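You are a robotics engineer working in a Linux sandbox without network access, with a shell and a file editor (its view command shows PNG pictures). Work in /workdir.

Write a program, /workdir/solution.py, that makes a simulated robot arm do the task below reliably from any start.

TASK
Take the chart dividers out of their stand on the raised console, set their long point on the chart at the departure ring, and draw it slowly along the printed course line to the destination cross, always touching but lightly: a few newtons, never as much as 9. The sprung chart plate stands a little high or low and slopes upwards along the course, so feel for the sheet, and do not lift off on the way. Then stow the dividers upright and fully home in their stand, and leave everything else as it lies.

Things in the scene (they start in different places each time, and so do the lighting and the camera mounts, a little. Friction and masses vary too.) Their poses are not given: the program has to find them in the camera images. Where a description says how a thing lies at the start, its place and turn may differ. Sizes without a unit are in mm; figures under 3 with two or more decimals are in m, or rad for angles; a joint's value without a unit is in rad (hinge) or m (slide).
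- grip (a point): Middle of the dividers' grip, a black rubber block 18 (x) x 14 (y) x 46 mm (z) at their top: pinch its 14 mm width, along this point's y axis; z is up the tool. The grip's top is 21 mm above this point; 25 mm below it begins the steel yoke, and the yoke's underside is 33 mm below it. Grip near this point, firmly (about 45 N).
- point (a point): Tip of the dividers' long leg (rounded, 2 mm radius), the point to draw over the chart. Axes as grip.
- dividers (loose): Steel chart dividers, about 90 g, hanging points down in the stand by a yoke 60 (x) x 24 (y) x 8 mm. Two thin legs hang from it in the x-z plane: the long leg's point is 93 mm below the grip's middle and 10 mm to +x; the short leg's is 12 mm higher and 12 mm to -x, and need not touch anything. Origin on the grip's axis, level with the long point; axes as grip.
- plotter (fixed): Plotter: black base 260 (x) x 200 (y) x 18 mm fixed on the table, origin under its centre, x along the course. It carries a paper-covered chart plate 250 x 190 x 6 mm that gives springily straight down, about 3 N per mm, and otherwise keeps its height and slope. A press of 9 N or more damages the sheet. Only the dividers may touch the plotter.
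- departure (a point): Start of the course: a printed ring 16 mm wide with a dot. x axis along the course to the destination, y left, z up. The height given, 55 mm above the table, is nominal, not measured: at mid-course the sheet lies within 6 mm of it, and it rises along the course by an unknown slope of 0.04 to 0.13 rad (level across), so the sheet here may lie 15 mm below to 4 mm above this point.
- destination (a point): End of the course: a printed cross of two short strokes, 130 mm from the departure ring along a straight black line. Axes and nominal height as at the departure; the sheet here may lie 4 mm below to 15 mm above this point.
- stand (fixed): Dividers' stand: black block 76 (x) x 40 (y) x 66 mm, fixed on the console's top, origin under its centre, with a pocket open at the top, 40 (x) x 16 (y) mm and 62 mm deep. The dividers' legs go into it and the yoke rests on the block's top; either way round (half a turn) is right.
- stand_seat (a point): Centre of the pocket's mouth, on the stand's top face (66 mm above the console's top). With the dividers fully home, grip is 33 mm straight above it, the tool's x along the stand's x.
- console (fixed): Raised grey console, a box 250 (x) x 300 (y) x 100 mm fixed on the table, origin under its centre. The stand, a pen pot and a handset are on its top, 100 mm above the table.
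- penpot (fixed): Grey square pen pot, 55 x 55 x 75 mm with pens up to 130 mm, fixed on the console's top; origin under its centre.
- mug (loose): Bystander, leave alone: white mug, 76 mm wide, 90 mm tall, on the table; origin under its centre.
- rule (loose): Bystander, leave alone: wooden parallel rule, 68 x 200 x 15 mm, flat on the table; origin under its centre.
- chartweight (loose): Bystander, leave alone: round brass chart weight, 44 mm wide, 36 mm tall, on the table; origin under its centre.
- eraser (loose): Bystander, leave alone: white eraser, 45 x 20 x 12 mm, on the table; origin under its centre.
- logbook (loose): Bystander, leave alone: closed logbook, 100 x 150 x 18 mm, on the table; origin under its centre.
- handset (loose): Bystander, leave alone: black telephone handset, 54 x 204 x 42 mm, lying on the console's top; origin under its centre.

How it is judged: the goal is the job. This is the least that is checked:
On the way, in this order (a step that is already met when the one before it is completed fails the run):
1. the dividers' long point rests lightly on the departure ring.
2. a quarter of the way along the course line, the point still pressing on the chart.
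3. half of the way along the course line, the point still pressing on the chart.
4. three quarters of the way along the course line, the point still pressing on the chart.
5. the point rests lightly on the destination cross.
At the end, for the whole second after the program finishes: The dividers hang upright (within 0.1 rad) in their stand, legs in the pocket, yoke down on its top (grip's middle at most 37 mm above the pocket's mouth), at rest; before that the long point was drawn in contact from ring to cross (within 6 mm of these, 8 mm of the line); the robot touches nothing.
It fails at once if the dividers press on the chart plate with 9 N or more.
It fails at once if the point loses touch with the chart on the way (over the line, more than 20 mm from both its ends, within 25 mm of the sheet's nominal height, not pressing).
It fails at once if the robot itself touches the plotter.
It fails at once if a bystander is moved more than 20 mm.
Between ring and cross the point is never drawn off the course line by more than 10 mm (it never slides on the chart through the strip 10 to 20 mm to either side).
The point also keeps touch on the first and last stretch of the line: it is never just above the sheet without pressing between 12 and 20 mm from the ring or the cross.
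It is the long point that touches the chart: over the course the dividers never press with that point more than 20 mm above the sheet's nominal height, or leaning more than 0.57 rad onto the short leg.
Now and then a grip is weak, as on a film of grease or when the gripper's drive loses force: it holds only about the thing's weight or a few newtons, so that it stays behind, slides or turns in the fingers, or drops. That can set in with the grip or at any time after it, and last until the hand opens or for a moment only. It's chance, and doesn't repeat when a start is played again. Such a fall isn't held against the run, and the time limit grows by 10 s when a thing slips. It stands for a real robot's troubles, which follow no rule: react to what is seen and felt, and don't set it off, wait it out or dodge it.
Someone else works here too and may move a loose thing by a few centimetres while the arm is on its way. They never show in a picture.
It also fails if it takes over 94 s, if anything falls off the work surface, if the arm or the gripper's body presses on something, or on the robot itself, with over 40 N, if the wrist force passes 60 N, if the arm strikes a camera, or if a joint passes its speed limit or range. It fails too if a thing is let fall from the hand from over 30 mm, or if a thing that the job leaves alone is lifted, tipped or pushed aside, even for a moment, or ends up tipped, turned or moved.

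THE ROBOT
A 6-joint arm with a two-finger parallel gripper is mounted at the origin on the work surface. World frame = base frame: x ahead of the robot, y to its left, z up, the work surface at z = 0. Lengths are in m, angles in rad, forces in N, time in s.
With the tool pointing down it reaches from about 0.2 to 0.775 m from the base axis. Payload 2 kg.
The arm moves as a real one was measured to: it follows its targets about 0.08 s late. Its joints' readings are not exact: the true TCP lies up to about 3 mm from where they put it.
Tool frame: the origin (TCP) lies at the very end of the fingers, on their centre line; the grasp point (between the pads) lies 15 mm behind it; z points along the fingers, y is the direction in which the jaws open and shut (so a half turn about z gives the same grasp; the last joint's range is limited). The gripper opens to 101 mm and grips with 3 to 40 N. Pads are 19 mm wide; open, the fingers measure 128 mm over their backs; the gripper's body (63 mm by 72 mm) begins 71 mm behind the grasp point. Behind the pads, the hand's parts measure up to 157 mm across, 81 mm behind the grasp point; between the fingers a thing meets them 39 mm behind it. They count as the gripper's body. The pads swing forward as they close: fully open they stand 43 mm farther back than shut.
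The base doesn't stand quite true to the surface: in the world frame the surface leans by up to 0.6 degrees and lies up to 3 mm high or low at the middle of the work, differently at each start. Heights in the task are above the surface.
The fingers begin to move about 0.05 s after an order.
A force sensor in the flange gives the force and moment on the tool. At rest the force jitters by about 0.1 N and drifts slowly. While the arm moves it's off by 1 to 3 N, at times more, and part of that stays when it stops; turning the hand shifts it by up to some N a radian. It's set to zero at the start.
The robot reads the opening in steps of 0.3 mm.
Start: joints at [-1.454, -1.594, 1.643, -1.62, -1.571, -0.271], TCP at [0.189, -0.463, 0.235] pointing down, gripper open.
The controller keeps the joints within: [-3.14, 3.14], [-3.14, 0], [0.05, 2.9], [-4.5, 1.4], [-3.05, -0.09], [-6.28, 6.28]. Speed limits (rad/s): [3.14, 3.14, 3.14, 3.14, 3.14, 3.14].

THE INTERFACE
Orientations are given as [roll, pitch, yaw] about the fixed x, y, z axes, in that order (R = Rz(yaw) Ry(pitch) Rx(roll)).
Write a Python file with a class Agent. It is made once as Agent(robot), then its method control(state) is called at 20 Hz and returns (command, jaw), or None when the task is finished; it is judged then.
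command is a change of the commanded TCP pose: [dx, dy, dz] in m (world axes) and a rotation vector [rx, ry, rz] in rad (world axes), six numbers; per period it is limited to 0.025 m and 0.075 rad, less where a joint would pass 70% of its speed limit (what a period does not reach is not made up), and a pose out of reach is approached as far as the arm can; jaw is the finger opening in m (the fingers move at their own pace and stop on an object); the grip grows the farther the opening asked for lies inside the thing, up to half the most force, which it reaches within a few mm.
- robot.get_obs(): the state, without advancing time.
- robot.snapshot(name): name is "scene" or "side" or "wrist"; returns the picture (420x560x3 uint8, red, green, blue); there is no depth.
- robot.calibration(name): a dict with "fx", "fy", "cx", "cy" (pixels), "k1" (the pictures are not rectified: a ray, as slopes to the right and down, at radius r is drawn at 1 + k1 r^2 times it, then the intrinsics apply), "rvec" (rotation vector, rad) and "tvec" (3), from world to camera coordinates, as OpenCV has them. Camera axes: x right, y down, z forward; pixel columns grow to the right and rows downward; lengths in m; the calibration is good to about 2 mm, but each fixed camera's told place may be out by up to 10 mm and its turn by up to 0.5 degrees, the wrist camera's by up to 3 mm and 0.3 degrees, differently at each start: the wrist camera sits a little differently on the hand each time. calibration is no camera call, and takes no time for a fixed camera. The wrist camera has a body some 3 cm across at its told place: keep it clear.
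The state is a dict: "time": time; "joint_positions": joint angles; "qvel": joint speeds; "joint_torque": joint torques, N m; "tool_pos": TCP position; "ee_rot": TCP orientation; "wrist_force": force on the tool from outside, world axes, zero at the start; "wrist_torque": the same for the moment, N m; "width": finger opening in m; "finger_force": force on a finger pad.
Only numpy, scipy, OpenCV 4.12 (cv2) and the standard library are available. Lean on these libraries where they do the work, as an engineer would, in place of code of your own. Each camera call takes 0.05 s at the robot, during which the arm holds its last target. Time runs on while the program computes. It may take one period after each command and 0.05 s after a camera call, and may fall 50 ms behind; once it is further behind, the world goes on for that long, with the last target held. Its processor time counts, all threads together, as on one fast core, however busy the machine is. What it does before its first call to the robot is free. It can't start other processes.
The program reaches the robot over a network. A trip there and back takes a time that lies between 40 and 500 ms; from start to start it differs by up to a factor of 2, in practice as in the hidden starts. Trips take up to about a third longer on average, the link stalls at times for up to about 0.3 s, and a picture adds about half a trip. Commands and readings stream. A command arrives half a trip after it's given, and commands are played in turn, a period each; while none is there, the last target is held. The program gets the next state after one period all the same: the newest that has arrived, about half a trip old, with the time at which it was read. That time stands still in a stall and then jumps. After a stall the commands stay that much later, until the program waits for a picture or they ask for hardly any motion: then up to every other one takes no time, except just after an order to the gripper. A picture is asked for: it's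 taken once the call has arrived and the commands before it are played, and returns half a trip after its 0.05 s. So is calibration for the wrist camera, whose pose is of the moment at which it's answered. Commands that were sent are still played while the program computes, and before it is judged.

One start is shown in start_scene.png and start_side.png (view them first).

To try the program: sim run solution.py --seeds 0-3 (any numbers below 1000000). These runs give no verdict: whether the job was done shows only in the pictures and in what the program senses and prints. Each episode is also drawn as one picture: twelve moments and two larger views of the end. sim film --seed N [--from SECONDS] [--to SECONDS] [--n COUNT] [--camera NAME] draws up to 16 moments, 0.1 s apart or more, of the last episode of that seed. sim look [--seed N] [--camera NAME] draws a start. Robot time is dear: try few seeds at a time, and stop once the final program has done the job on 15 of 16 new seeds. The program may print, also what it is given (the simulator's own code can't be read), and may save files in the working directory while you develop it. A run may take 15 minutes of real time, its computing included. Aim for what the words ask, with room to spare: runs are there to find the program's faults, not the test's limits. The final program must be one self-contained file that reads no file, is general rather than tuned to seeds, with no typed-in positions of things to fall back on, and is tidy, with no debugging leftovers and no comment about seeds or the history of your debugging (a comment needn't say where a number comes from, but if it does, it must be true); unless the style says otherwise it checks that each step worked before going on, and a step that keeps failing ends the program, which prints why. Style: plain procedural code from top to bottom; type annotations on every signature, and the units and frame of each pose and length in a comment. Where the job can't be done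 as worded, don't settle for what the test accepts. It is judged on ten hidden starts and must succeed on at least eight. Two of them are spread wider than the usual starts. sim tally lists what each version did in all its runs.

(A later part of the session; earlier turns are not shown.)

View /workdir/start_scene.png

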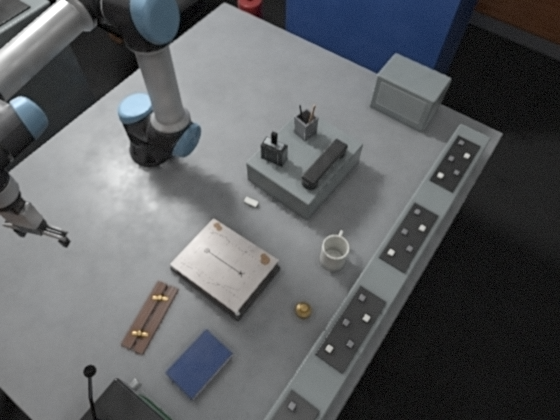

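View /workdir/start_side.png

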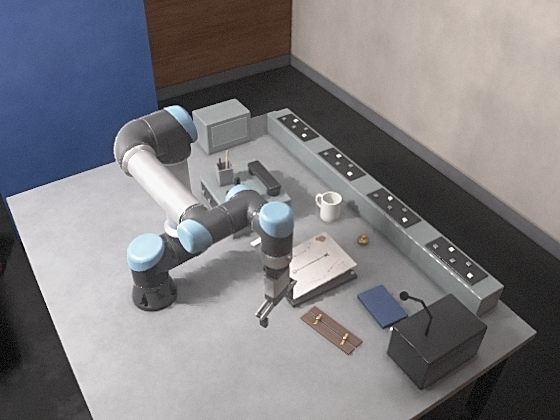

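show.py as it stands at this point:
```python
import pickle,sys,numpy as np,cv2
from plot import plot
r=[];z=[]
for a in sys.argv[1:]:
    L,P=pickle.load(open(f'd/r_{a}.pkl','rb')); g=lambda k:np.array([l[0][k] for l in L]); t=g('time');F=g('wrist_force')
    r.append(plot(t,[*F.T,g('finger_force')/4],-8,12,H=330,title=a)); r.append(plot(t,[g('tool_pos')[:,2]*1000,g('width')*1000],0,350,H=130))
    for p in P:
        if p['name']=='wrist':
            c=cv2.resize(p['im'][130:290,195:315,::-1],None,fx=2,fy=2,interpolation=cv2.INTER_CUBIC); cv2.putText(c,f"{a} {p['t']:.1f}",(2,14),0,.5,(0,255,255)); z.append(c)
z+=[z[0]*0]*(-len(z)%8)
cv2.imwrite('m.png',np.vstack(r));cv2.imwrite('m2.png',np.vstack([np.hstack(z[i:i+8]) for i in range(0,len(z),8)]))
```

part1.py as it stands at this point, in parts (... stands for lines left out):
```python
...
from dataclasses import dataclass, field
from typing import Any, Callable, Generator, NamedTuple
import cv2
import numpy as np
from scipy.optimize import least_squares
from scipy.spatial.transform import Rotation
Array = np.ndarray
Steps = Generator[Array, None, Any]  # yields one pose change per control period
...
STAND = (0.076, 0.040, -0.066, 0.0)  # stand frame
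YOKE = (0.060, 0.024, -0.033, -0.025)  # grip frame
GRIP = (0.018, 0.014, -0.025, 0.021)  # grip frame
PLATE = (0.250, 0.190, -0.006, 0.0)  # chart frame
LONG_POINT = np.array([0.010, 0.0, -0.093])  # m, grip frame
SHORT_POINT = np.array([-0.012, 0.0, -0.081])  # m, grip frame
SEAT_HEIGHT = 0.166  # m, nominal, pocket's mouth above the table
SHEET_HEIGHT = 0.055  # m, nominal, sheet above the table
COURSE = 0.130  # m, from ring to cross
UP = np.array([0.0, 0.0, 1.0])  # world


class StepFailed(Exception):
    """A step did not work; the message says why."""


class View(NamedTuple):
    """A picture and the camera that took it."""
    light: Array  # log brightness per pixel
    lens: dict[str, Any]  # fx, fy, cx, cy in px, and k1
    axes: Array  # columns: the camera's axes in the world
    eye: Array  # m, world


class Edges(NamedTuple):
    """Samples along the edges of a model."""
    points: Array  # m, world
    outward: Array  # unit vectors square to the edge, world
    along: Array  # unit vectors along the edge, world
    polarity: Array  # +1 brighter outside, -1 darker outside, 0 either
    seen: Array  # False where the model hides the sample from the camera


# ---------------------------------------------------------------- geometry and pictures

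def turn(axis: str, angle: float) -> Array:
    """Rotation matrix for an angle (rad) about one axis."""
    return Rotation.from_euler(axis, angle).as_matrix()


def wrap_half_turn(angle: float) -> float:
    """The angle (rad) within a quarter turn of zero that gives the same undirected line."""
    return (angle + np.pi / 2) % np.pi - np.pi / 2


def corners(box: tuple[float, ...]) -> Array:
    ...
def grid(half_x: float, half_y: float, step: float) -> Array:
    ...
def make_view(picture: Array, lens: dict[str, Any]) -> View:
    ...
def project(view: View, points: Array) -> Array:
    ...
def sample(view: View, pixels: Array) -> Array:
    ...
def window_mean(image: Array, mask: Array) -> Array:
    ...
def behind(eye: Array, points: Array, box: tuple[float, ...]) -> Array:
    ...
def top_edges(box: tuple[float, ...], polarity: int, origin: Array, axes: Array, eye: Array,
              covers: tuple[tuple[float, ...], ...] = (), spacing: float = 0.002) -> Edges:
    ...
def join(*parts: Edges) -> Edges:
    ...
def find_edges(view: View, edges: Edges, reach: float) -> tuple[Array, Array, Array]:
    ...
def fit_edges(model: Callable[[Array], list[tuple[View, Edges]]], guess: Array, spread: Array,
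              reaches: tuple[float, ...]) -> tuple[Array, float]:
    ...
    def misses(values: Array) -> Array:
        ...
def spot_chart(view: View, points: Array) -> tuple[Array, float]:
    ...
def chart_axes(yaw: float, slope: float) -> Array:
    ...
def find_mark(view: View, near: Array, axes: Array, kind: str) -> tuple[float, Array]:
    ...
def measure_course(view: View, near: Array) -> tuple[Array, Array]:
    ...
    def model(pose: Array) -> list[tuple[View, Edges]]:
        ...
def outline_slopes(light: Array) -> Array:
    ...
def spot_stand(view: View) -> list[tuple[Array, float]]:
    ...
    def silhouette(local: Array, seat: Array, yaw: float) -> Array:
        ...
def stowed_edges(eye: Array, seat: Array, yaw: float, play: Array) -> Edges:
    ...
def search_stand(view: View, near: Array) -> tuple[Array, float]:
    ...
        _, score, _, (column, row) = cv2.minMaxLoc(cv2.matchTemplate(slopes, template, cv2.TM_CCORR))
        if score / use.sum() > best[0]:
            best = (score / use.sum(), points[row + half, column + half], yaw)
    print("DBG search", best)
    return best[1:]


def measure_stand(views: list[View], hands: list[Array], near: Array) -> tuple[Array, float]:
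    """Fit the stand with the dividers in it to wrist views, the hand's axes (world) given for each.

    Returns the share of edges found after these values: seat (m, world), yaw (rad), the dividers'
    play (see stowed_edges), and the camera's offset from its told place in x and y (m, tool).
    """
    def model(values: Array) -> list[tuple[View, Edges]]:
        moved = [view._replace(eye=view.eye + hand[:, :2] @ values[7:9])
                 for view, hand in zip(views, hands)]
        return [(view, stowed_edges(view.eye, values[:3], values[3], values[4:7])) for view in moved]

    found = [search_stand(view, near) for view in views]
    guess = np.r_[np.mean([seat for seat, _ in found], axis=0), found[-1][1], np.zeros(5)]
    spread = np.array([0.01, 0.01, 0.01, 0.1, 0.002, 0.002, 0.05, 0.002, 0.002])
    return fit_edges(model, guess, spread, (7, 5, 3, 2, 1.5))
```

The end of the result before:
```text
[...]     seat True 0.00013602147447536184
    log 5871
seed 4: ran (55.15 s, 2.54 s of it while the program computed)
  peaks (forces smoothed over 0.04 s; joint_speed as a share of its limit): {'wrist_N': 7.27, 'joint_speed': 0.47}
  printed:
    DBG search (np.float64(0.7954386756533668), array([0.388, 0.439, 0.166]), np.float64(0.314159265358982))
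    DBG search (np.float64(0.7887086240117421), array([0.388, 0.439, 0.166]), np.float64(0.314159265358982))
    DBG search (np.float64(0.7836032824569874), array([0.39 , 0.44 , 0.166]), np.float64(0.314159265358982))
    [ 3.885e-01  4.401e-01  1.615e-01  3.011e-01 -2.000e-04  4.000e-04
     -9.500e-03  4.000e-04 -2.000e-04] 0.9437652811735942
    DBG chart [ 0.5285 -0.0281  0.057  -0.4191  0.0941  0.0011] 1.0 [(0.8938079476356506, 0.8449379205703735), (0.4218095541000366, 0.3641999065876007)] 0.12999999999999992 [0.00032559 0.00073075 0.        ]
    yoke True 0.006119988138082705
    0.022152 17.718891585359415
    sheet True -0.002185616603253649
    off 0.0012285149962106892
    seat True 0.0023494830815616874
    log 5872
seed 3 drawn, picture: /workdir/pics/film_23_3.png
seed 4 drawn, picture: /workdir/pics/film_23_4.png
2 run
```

```bash
cd /workdir; python3 show.py 5871 5872
```

View /workdir/m.png

View /workdir/m2.png

View /workdir/pics/film_23_4.png

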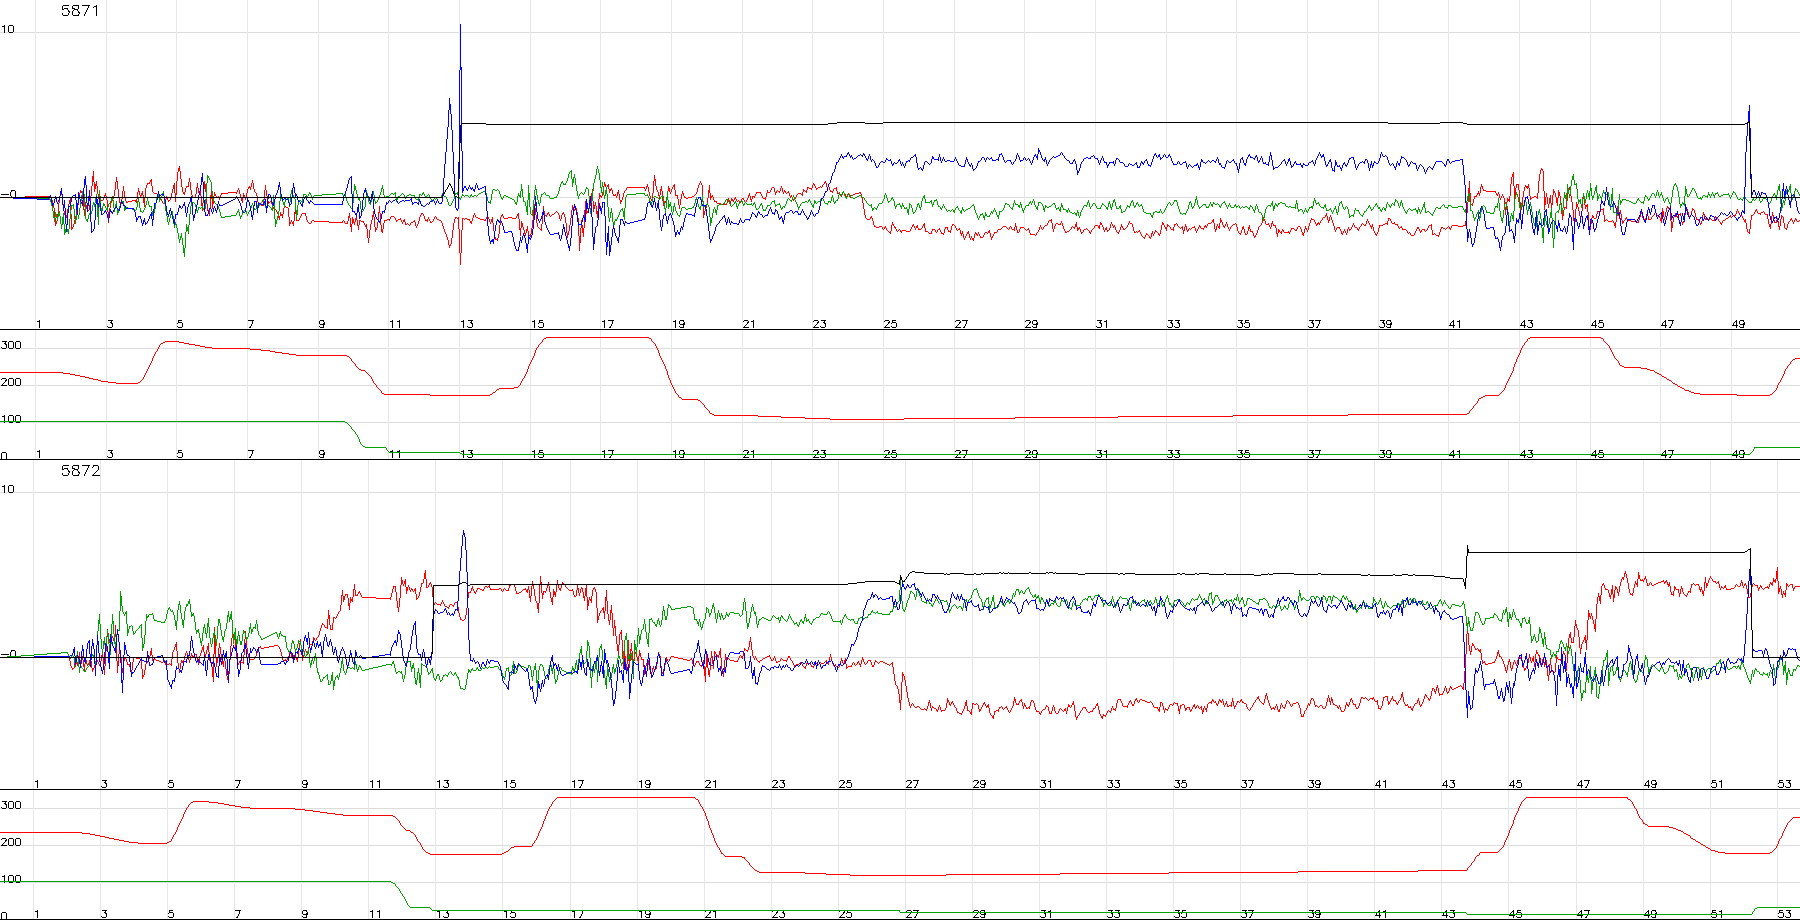

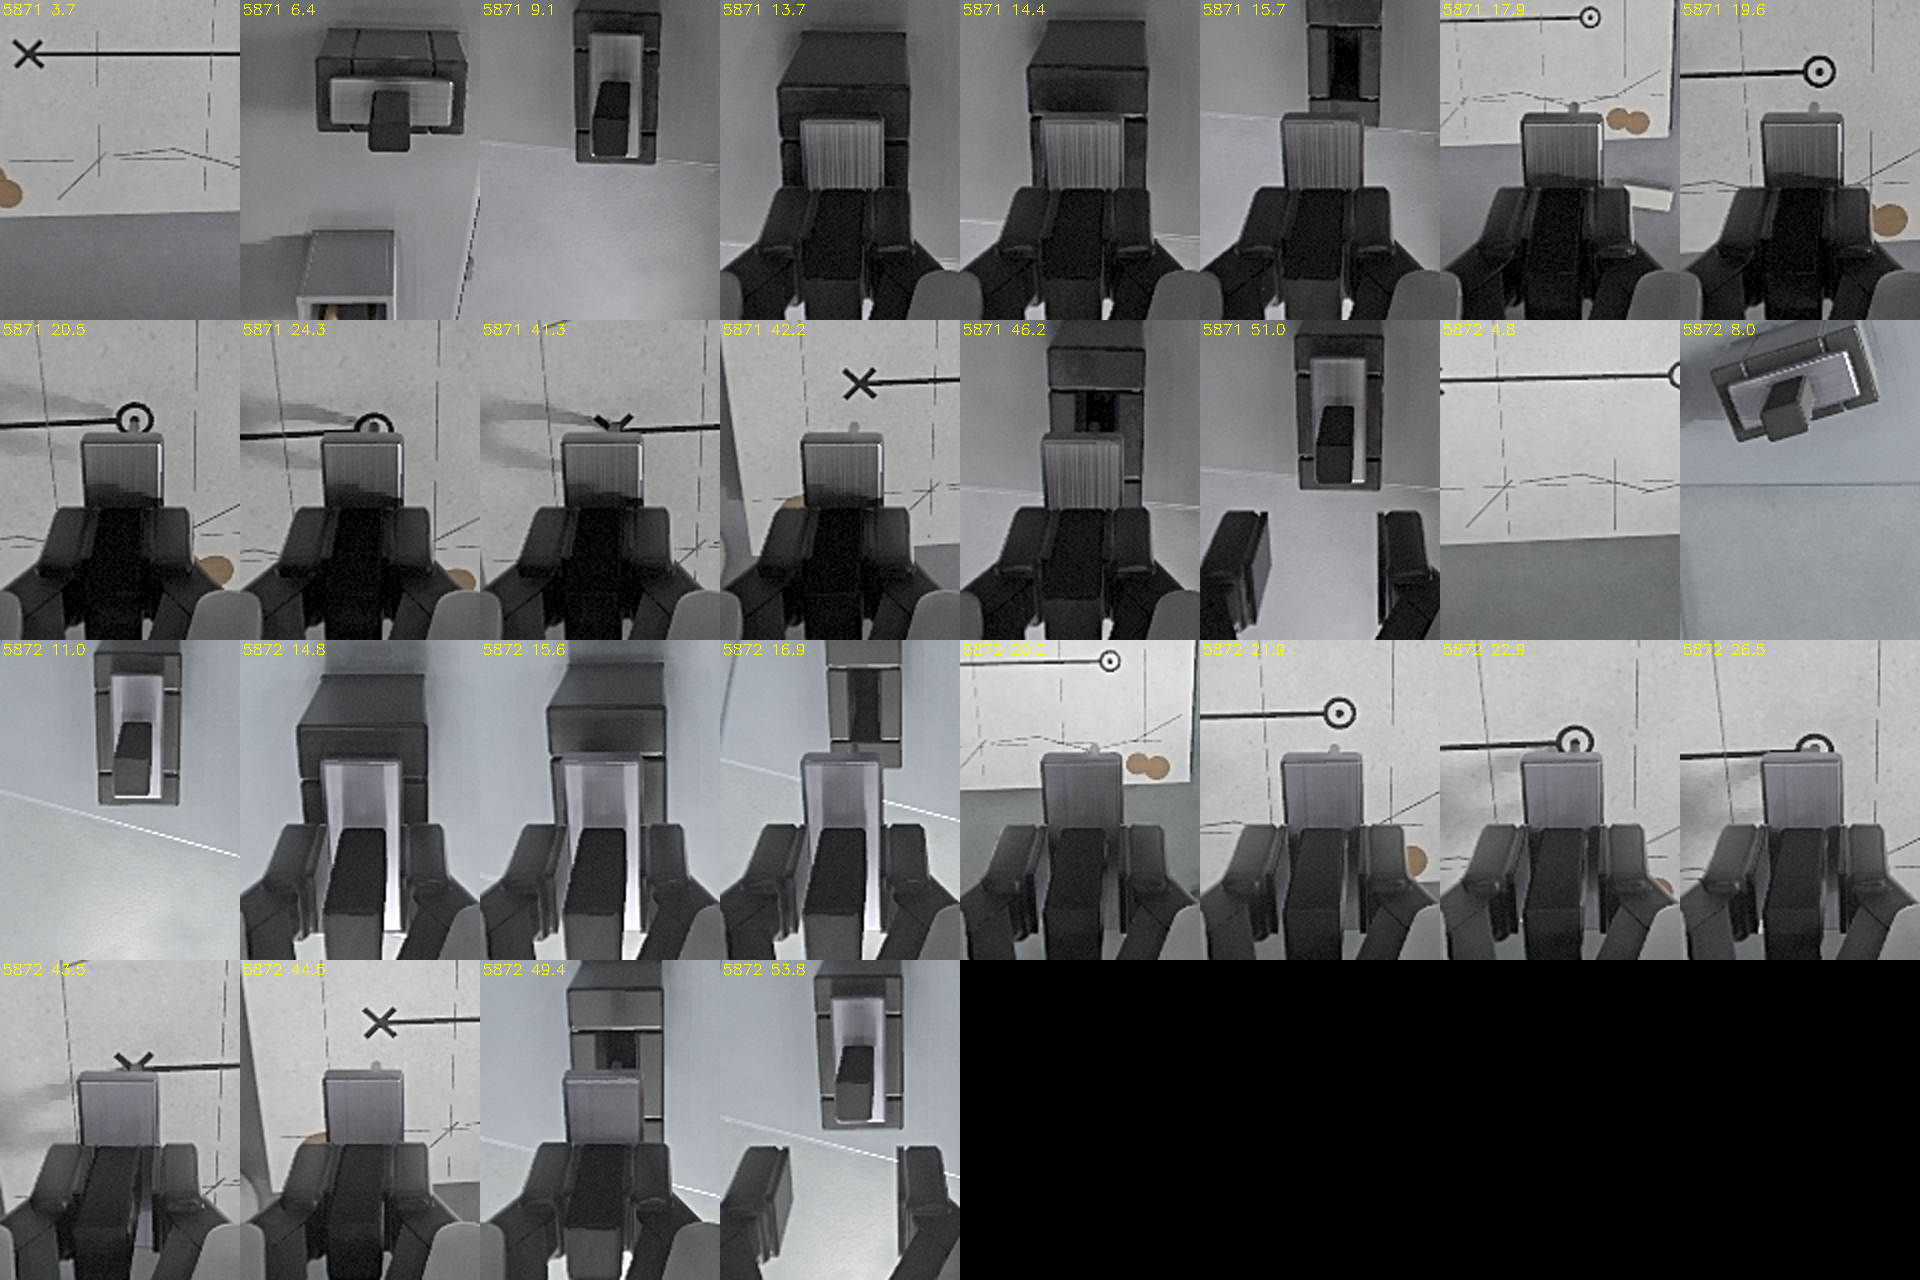

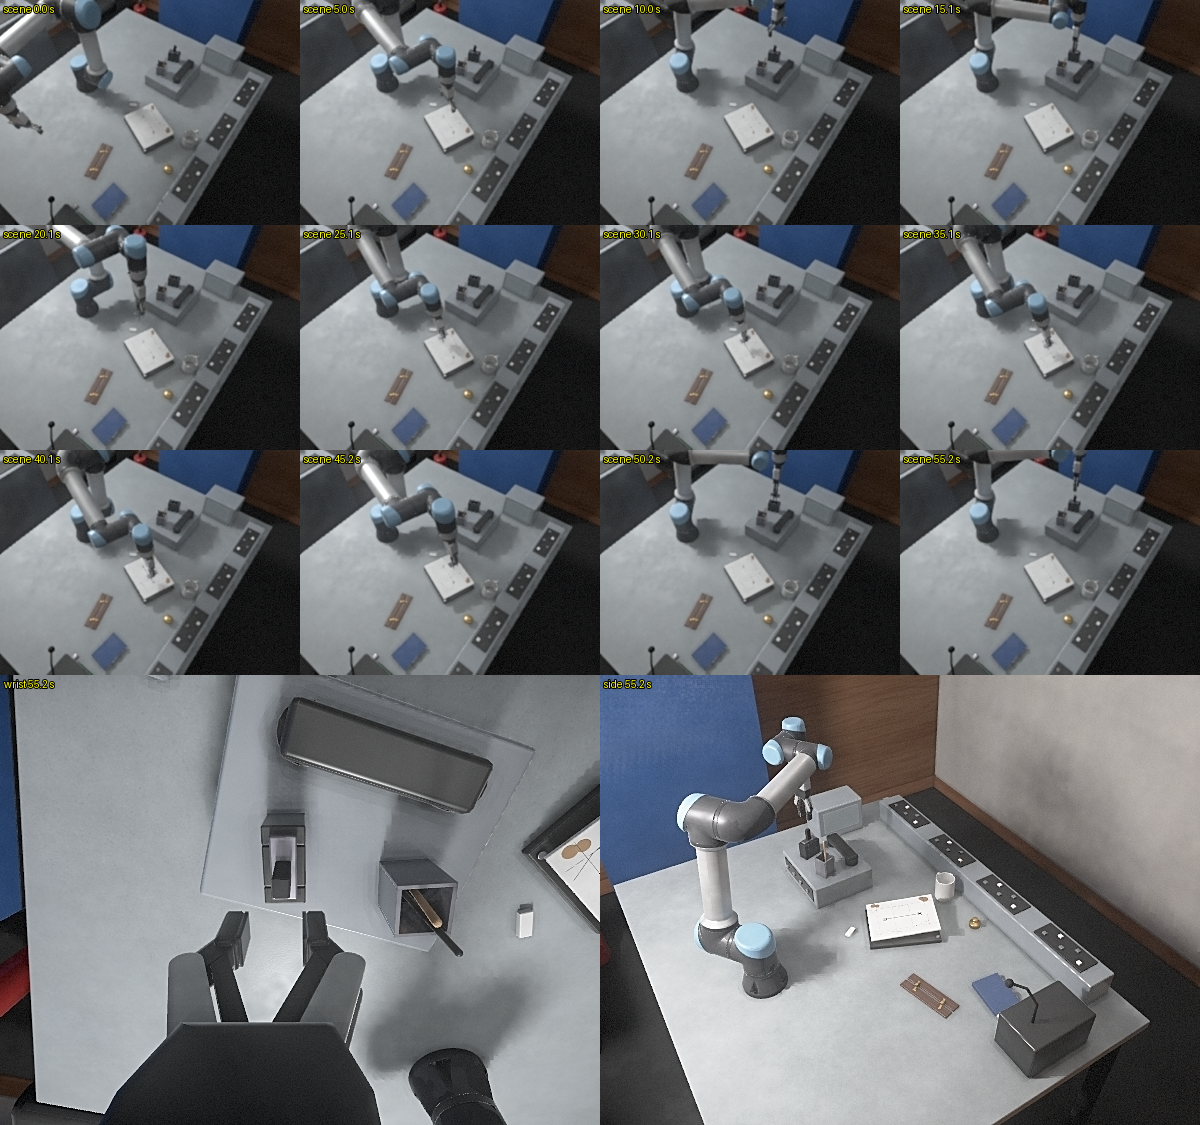

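```bash
cd /workdir; cat > t2.py <<'E'
from part1 import *
import pickle,glob,time
np.set_printoptions(precision=4,suppress=True,linewidth=200)
for f in sorted(glob.glob('d/p1_*')):
    L,P,(c,k)=pickle.load(open(f,'rb')); V=[make_view(p[0],p[1]) for p in P]; H=[Rotation.from_euler('xyz',p[2]['ee_rot']).as_matrix() for p in P]
    m=[sum(measure_course(V[i],c[1]))/2 for i in (0,1)]
    off=np.linalg.solve((H[0]-H[1])[:2,:2],(m[1]-m[0])[:2]); print('offset',off)
    V=[v._replace(eye=v.eye+h[:,:2]@off) for v,h in zip(V,H)]
    for ids in ((2,),(4,2),(5,2),(4,3)):
        def model(x):
            o=[]
            for i in ids:
                e=stowed_edges(V[i].eye,x[:3],x[3],x[4:7]); o.append((V[i],e._replace(points=e.points-e.outward*x[7])))
            return o
        S,y=search_stand(V[2],np.r_[k[1][:2],.166])
        print(ids,*fit_edges(model,np.r_[S,y,0,0,0,0],np.array([.01,.01,.01,.1,.002,.002,.05,.001]),(7,5,3,2,1.5)))
E
python3 t2.py | grep -v DBG
python3 -c "
import pickle,numpy as np,cv2
z=[]
for a,ids in((5871,(3,5,9,12,15)),(5872,(3,5,9,13,15))):
  L,P=pickle.load(open(f'd/r_{a}.pkl','rb'))
  z.append(np.hstack([cv2.resize((255*(P[i]['im'][170:310,220:290,::-1]/255)**.55).astype('u1'),None,fx=5,fy=5,interpolation=cv2.INTER_CUBIC) for i in ids]))
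cv2.imwrite('m.png',np.vstack(z))"
```

View /workdir/m.png

```text
offset [0.0007 0.0016]
(2,) [ 0.5522  0.1482  0.1639  0.1438 -0.0002  0.0006 -0.0015  0.0003] 0.9870689655172413
(4, 2) [ 0.5524  0.148   0.1648  0.1378 -0.0002  0.001   0.004   0.0005] 0.8937644341801386
(5, 2) [ 0.5524  0.1479  0.1649  0.1371 -0.0001  0.0011  0.0021  0.0004] 0.9285714285714286
(4, 3) [ 0.5526  0.1482  0.1644  0.1355 -0.0005  0.0008  0.0075  0.0005] 0.8731707317073171
offset [ 0.0009 -0.001 ]
(2,) [ 0.3866  0.3472  0.1679 -0.3363 -0.0002 -0.0001 -0.0093  0.    ] 0.9913793103448276
(4, 2) [ 0.3869  0.347   0.1693 -0.338  -0.0002  0.0001 -0.0045  0.0001] 0.9815668202764977
(5, 2) [ 0.387   0.3469  0.1693 -0.3373 -0.0002 -0.     -0.0077  0.0001] 0.9862385321100917
(4, 3) [ 0.3868  0.3468  0.1698 -0.3388 -0.0003  0.0002 -0.0016  0.0001] 0.9781553398058253
offset [ 0.0019 -0.0018]
(2,) [ 0.4648  0.3185  0.1657  0.2119 -0.0007 -0.0001  0.0003  0.0002] 0.9585253456221198
(4, 2) [ 0.4646  0.3183  0.1646  0.2109 -0.0004  0.0001 -0.0025  0.0001] 0.9689737470167065
(5, 2) [ 0.4645  0.3182  0.164   0.213  -0.0004  0.0001 -0.0035  0.0001] 0.9857482185273159
(4, 3) [ 0.4645  0.3184  0.1646  0.21   -0.0004 -0.0001  0.0042  0.0001] 0.9475
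```

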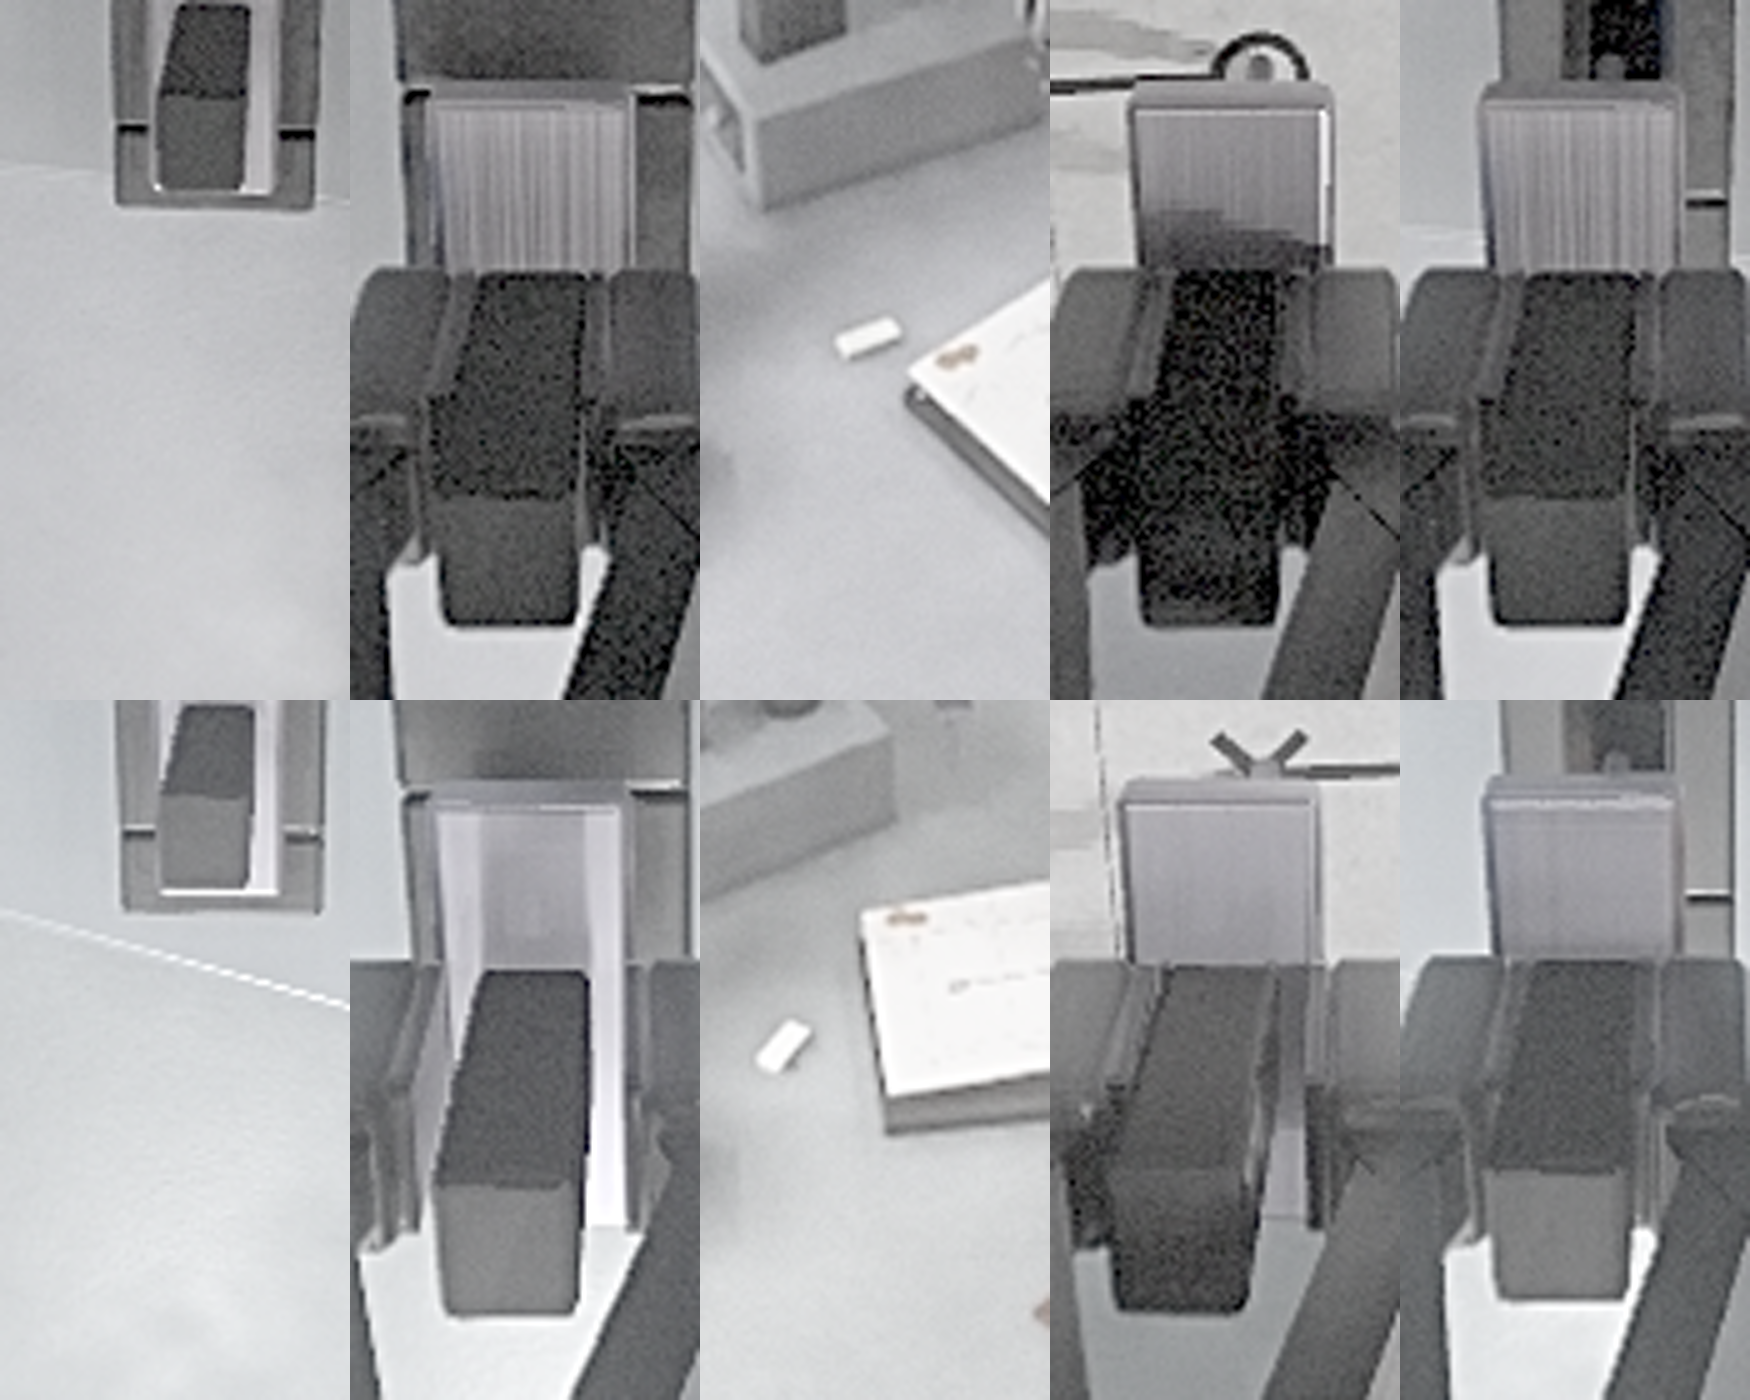

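```bash
cd /workdir; python3 - <<'E'
s=open('part1.py').read()
a=s.index('def measure_stand')
s=s[:a]+'''def measure_stand(views: list[View], seat: Array, yaw: float) -> Stowed:
    """Fit the stand with the dividers in it to wrist views; the guess is in m and rad, world."""
    def model(values: Array) -> list[tuple[View, Edges]]:
        rims = [stowed_edges(view.eye, values[:3], values[3], values[4:7]) for view in views]
        bevel = values[7]  # m: rounded edges make every face look smaller
        return [(view, rim._replace(points=rim.points - bevel * rim.outward))
                for view, rim in zip(views, rims)]

    spread = np.array([0.01, 0.01, 0.01, 0.1, 0.003, 0.003, 0.1, 0.0005])
    values, share = fit_edges(model, np.r_[seat, yaw, 0, 0, 0, 0.0003], spread, (7, 5, 3, 2, 1.5))
    print("DBG stand", values.round(4), share)
    if share < 0.65 or abs(values[2] - SEAT_HEIGHT) > 0.02:
        raise StepFailed("the dividers are not to be seen home in their stand")
    seat, yaw = values[:3], values[3]
    return Stowed(seat, yaw, seat + turn("z", yaw) @ [*values[4:6], -YOKE[2]], yaw + values[6])


# ---------------------------------------------------------------- the dividers in the hand

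def held_point(hold: Array, point: Array) -> Array:
    """Place in the tool frame (m) of a point of the dividers, for one hold or an array of them.

    A hold is the grip frame's x and z (m) in the tool frame and its turn (rad) about the tool's y.
    The point (m) is in the grip frame, taken the way round that has +x towards the wrist camera.
    """
    x, z, lean = np.moveaxis(hold, -1, 0)
    return np.stack([x + point[0] * np.cos(lean) - point[2] * np.sin(lean), 0 * x - point[1],
                     z - point[0] * np.sin(lean) - point[2] * np.cos(lean)], -1)


def match_hold(view: View, last: Array, slides: Array, leans: Array) -> Array:
    """The hold that best explains a wrist view given in the tool frame.

    Tries the last hold changed by `slides` (m, along the fingers) and `leans` (rad).
    """
    # Edges that cross the picture: x and z (m, grip frame), and +1 if it is brighter below.
    marks = [(-GRIP[0] / 2, GRIP[3], 1), (GRIP[0] / 2, GRIP[3], 1), (GRIP[0] / 2, GRIP[2], -1),
             (YOKE[0] / 2, YOKE[3], 0), (YOKE[0] / 2, YOKE[2], 0)]
    changes = np.stack(np.meshgrid(np.arange(-8, 9) * 0.0005, slides, leans), -1)
    changes = changes.reshape(len(slides), -1, 3)
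    downward = view._replace(light=cv2.Sobel(cv2.blur(view.light, (13, 1)), -1, 0, 1) / 4)
    scores = -0.5 * np.log1p(((changes / [0.002, 0.01, 0.1]) ** 2).sum(-1))
    for x, z, polarity in marks:
        rise = sample(downward, project(view, held_point(last + changes, np.array([x, 0.001, z]))))
        rise = np.abs(rise) if polarity == 0 else (rise * polarity).clip(0)
        scores += rise / (rise + 0.2)
    print("DBG hold", (last + changes.reshape(-1, 3)[scores.argmax()]).round(4), scores.max().round(2))
    return last + changes.reshape(-1, 3)[scores.argmax()]


def find_long_point(view: View, hold: Array) -> Array:
    """The long point (m, as held_point takes it), from a tool-frame view with paper behind it.

    Only a long leg on the camera's side shows past the end of the yoke.
    """
    tip = project(view, held_point(hold, LONG_POINT))
    yoke_end = project(view, held_point(hold, np.array([YOKE[0] / 2, 0.0, YOKE[2]])))
    rows = min(tip[1], yoke_end[1] - 3) + np.array([-0.5, 0.0, 0.5])  # px
    strip = sample(view, np.dstack(np.meshgrid(tip[0] + np.arange(-10, 11), rows))).mean(0)
    dip = np.median(strip) - np.min([strip[i:i + 3].max() for i in range(6, 13)])
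    print("DBG dip", dip, tip, yoke_end)
    return LONG_POINT if dip > 0.1 else LONG_POINT * [-1, 1, 1]
'''
s=s.replace('''    seen: Array  # False where the model hides the sample from the camera
''','''    seen: Array  # False where the model hides the sample from the camera


class Stowed(NamedTuple):
    """The stand with the dividers home in it."""
    seat: Array  # m, world
    yaw: float  # rad, world, of the stand
    grip: Array  # m, world
    grip_yaw: float  # rad, world, of the dividers
''')
s=s.replace('''UP = np.array([0.0, 0.0, 1.0])  # world
''','''UP = np.array([0.0, 0.0, 1.0])  # world
PADS = np.array([0.0, 0.0, -0.015])  # m, tool: the grasp point
SEATED = np.array([0.0, YOKE[3], 0.0])  # the hold (see held_point) with fingertips on the yoke

PERIOD = 0.05  # s
TRAVEL_HEIGHT = 0.255  # m, world: the point travels above the pens
JAW_OPEN, JAW_CLEAR, JAW_LOOSE = 0.101, 0.032, 0.018  # m; the last is narrower than the yoke
FIRM = 10.0  # N on a pad: below this the gripper's drive has lost force
PRESS = 4.0  # N, on the sheet
SHEET_STIFFNESS = 3000.0  # N/m
DRAW_SPEED = 0.0075  # m/s
''')
open('part1.py','w').write(s)
E
cat > t3.py <<'E'
from part1 import *
import pickle,sys,time
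np.set_printoptions(precision=4,suppress=True,linewidth=200)
for a in sys.argv[1:]:
    L,P=pickle.load(open(f'd/r_{a}.pkl','rb')); h=None
    W=[p for p in P if p['name']=='wrist']
    for p in W[3:-1]:
        v=make_view(p['im'],p['lens'])._replace(axes=p['ca'],eye=p['cp']); t=time.process_time(); print(p['t'],end=' ')
        if h is None: h=match_hold(v,SEATED,np.arange(-10,11)*.0005,np.zeros(1))
        else: match_hold(v,h,np.arange(-8,80)*.0005,np.arange(-12,13)*.025)
        find_long_point(v,h)
    print(time.process_time()-t)
E
python3 t3.py 5871 5872 | paste - -
```

```text
13.675 DBG hold [ 0.    -0.026  0.   ] 2.73	DBG dip 0.0099983215 [261.5368 184.4058] [255.3604 187.0091]
14.4167 DBG hold [ 0.0005 -0.024  -0.025 ] 3.09	DBG dip 0.013322592 [261.5368 184.4058] [255.3604 187.0091]
15.7083 DBG hold [ 0.     -0.0235  0.    ] 2.86	DBG dip 0.15689373 [261.5368 184.4058] [255.3604 187.0091]
17.9 DBG hold [-0.001 -0.022  0.   ] 3.55	DBG dip 0.51764584 [261.5368 184.4058] [255.3604 187.0091]
19.5667 DBG hold [ 0.     -0.0235 -0.025 ] 3.51	DBG dip 0.29365063 [261.5368 184.4058] [255.3604 187.0091]
20.4583 DBG hold [-0.0005 -0.0235 -0.025 ] 2.79	DBG dip -0.0051879883 [261.5368 184.4058] [255.3604 187.0091]
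24.3 DBG hold [ 0.0005 -0.0235 -0.025 ] 3.2	DBG dip 0.21766424 [261.5368 184.4058] [255.3604 187.0091]
41.325 DBG hold [-0.001 -0.022  0.   ] 3.2	DBG dip 0.0 [261.5368 184.4058] [255.3604 187.0091]
42.2167 DBG hold [-0.001 -0.022  0.   ] 3.58	DBG dip 0.27568388 [261.5368 184.4058] [255.3604 187.0091]
46.2083 DBG hold [ 0.001 -0.025 -0.025] 3.11	DBG dip -0.059675217 [261.5368 184.4058] [255.3604 187.0091]
0.04069828600000003	14.8 DBG hold [ 0.001 -0.025  0.   ] 2.54
DBG dip 0.0077733994 [261.5666 183.4248] [255.4231 185.6967]	15.6083 DBG hold [ 0.0005 -0.022  -0.025 ] 2.94
DBG dip 0.031858444 [261.5666 183.4248] [255.4231 185.6967]	16.9333 DBG hold [ 0.     -0.0215 -0.025 ] 2.44
DBG dip 0.15586519 [261.5666 183.4248] [255.4231 185.6967]	20.2 DBG hold [ 0.    -0.022 -0.025] 2.91
DBG dip 0.14715481 [261.5666 183.4248] [255.4231 185.6967]	21.9417 DBG hold [ 0.    -0.022 -0.025] 3.01
DBG dip 0.24435854 [261.5666 183.4248] [255.4231 185.6967]	22.9083 DBG hold [ 0.    -0.022 -0.025] 3.02
DBG dip 0.15792894 [261.5666 183.4248] [255.4231 185.6967]	26.4667 DBG hold [ 0.    -0.022 -0.025] 3.17
DBG dip 0.013091087 [261.5666 183.4248] [255.4231 185.6967]	43.5083 DBG hold [ 0.0005 -0.022  -0.025 ] 2.79
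DBG dip 0.40672016 [261.5666 183.4248] [255.4231 185.6967]	44.475 DBG hold [ 0.0005 -0.02   -0.025 ] 2.93
DBG dip 0.26281643 [261.5666 183.4248] [255.4231 185.6967]	49.4417 DBG hold [ 0.    -0.019 -0.025] 2.75
DBG dip 0.03657341 [261.5666 183.4248] [255.4231 185.6967]	0.03647450699999988
```

```bash
cd /workdir; cat > t4.py <<'E'
from part1 import *
import pickle,sys,time
from scipy.signal import find_peaks
np.set_printoptions(precision=1,suppress=True,linewidth=200)
for a in sys.argv[1:]:
    L,P=pickle.load(open(f'd/r_{a}.pkl','rb'))
    W=[p for p in P if p['name']=='wrist']
    for k,p in enumerate(W[3:-1]):
        v=make_view(p['im'],p['lens'])._replace(axes=p['ca'],eye=p['cp'])
        if k==0: print('model',[project(v,held_point(SEATED,np.array([x,0,z]))).round(1) for x,z in((.03,-.033),(.03,-.025),(.009,-.025),(.009,.021),(-.009,.021))])
        d=np.gradient(v.light[:,244:258].mean(1)); a_=np.abs(d); pk=[i for i in find_peaks(a_,height=.05)[0] if 175<i<310]
        print(p['t'],' '.join(f"{i+.5*(a_[i-1]-a_[i+1])/(a_[i-1]-2*a_[i]+a_[i+1]):.1f}({d[i]:.2f})" for i in pk if a_[i]>.07))
E
python3 t4.py 5871 5872
```

```text
model [array([255.5, 186.4]), array([254.5, 191.2]), array([255.6, 223.9]), array([248.9, 267.9]), array([250.4, 298. ])]
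13.675 189.1(0.43) 191.9(0.18) 224.0(-0.70) 228.2(0.07) 252.4(-0.07) 255.0(-0.11) 257.0(0.09) 259.0(-0.08) 267.3(-0.08) 269.6(0.29) 295.0(0.99)
14.4167 185.7(0.50) 189.1(0.20) 192.0(0.17) 224.0(-0.73) 226.5(0.07) 239.0(0.09) 263.0(-0.09) 265.1(0.09) 267.1(-0.20) 269.2(0.39) 295.0(1.04)
15.7083 176.0(0.07) 178.0(-0.48) 180.0(0.44) 185.8(-0.24) 189.1(0.25) 192.0(0.12) 224.0(-0.67) 251.1(0.07) 266.2(0.08) 269.4(0.37) 294.9(0.82)
17.9 178.1(-0.16) 180.0(0.12) 185.9(-0.51) 191.3(0.26) 216.6(-0.19) 223.9(-0.33) 227.0(0.09) 246.1(0.11) 251.0(-0.12) 253.2(0.16) 260.1(-0.08) 265.8(0.12) 270.9(0.09) 284.1(-0.16) 292.0(-0.09) 295.5(0.50)
19.5667 185.9(-0.34) 191.3(0.23) 215.9(-0.22) 223.9(-0.41) 243.0(0.13) 244.9(-0.09) 256.1(-0.08) 265.0(0.25) 267.0(-0.21) 271.0(0.08) 277.6(0.08) 283.8(-0.26) 295.0(0.95)
20.4583 178.9(-0.46) 181.7(0.56) 191.3(0.24) 211.2(-0.15) 214.3(-0.07) 216.1(-0.10) 223.7(-0.32) 231.0(0.13) 233.0(-0.17) 234.9(0.07) 238.2(0.07) 240.9(-0.07) 249.3(-0.08) 251.0(0.08) 259.8(0.07) 265.5(0.12) 266.9(-0.15) 274.1(0.11) 281.2(-0.16) 287.1(-0.10) 291.0(0.23) 295.0(0.62)
24.3 178.0(-0.33) 181.4(0.18) 184.0(-0.56) 186.0(0.57) 191.4(0.24) 211.3(-0.14) 216.1(-0.12) 219.9(-0.08) 223.8(-0.33) 229.9(0.11) 235.1(0.08) 243.0(-0.11) 245.0(0.14) 249.0(-0.08) 251.0(0.11) 260.5(-0.10) 263.1(0.07) 267.6(-0.11) 273.2(0.13) 278.0(0.09) 280.1(-0.08) 284.7(-0.13) 289.4(0.22) 295.0(0.63)
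41.325 178.0(-0.45) 182.7(0.30) 185.9(-0.19) 191.4(0.24) 211.3(-0.10) 216.3(-0.18) 223.7(-0.37) 226.1(0.10) 247.0(-0.11) 250.4(0.10) 257.7(-0.08) 262.9(-0.11) 265.4(0.14) 267.9(-0.21) 270.1(0.13) 276.0(0.11) 280.0(-0.08) 282.0(-0.11) 288.0(0.11) 290.4(0.12) 295.0(0.77)
42.2167 185.9(-0.28) 191.3(0.26) 213.8(-0.09) 216.2(-0.13) 224.0(-0.39) 255.9(-0.09) 264.2(-0.09) 266.0(0.33) 267.9(-0.16) 271.7(-0.09) 274.7(0.12) 277.4(-0.09) 281.1(-0.08) 295.0(0.74)
46.2083 185.8(0.15) 189.1(0.23) 192.0(0.16) 224.0(-0.69) 251.0(-0.09) 266.7(-0.10) 269.4(0.30) 295.0(1.01)
model [array([255.5, 187.3]), array([254.5, 192.1]), array([255.6, 224.7]), array([248.9, 268.8]), array([250.4, 298.9])]
14.8 185.9(-0.09) 189.0(0.22) 192.6(0.09) 223.5(-0.46) 267.3(0.24) 292.9(0.60)
15.6083 185.7(0.34) 190.3(0.10) 192.6(0.09) 223.5(-0.48) 267.2(0.21) 292.9(0.61)
16.9333 179.2(-0.33) 180.8(0.34) 185.9(-0.11) 190.2(0.11) 223.5(-0.41) 264.0(0.08) 267.2(0.25) 292.9(0.63)
20.2 180.1(-0.16) 181.9(0.13) 185.9(-0.32) 190.9(0.08) 192.9(-0.07) 223.4(-0.28) 264.1(0.10) 293.5(0.47)
21.9417 185.8(-0.23) 189.0(-0.11) 191.0(0.16) 192.6(-0.08) 223.6(-0.29) 264.0(0.12) 293.3(0.63)
22.9083 180.2(-0.42) 182.6(0.30) 185.9(0.15) 189.0(-0.13) 191.0(0.18) 223.5(-0.33) 263.9(0.15) 266.0(-0.07) 276.1(-0.10) 293.4(0.54)
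26.4667 178.4(-0.10) 184.0(-0.58) 186.0(0.56) 188.5(-0.08) 191.1(0.14) 223.5(-0.32) 264.0(0.12) 276.2(-0.14) 293.8(0.63)
43.5083 177.0(-0.19) 180.4(0.11) 184.2(-0.10) 189.4(-0.14) 190.8(0.17) 222.6(-0.39) 263.2(0.11) 276.2(-0.07) 290.3(-0.14) 292.3(0.61)
44.475 184.3(-0.31) 189.7(0.16) 221.5(-0.35) 261.1(0.07) 290.0(0.81)
49.4417 184.2(0.08) 190.4(0.16) 221.4(-0.32) 264.4(0.25) 289.9(0.68)
```

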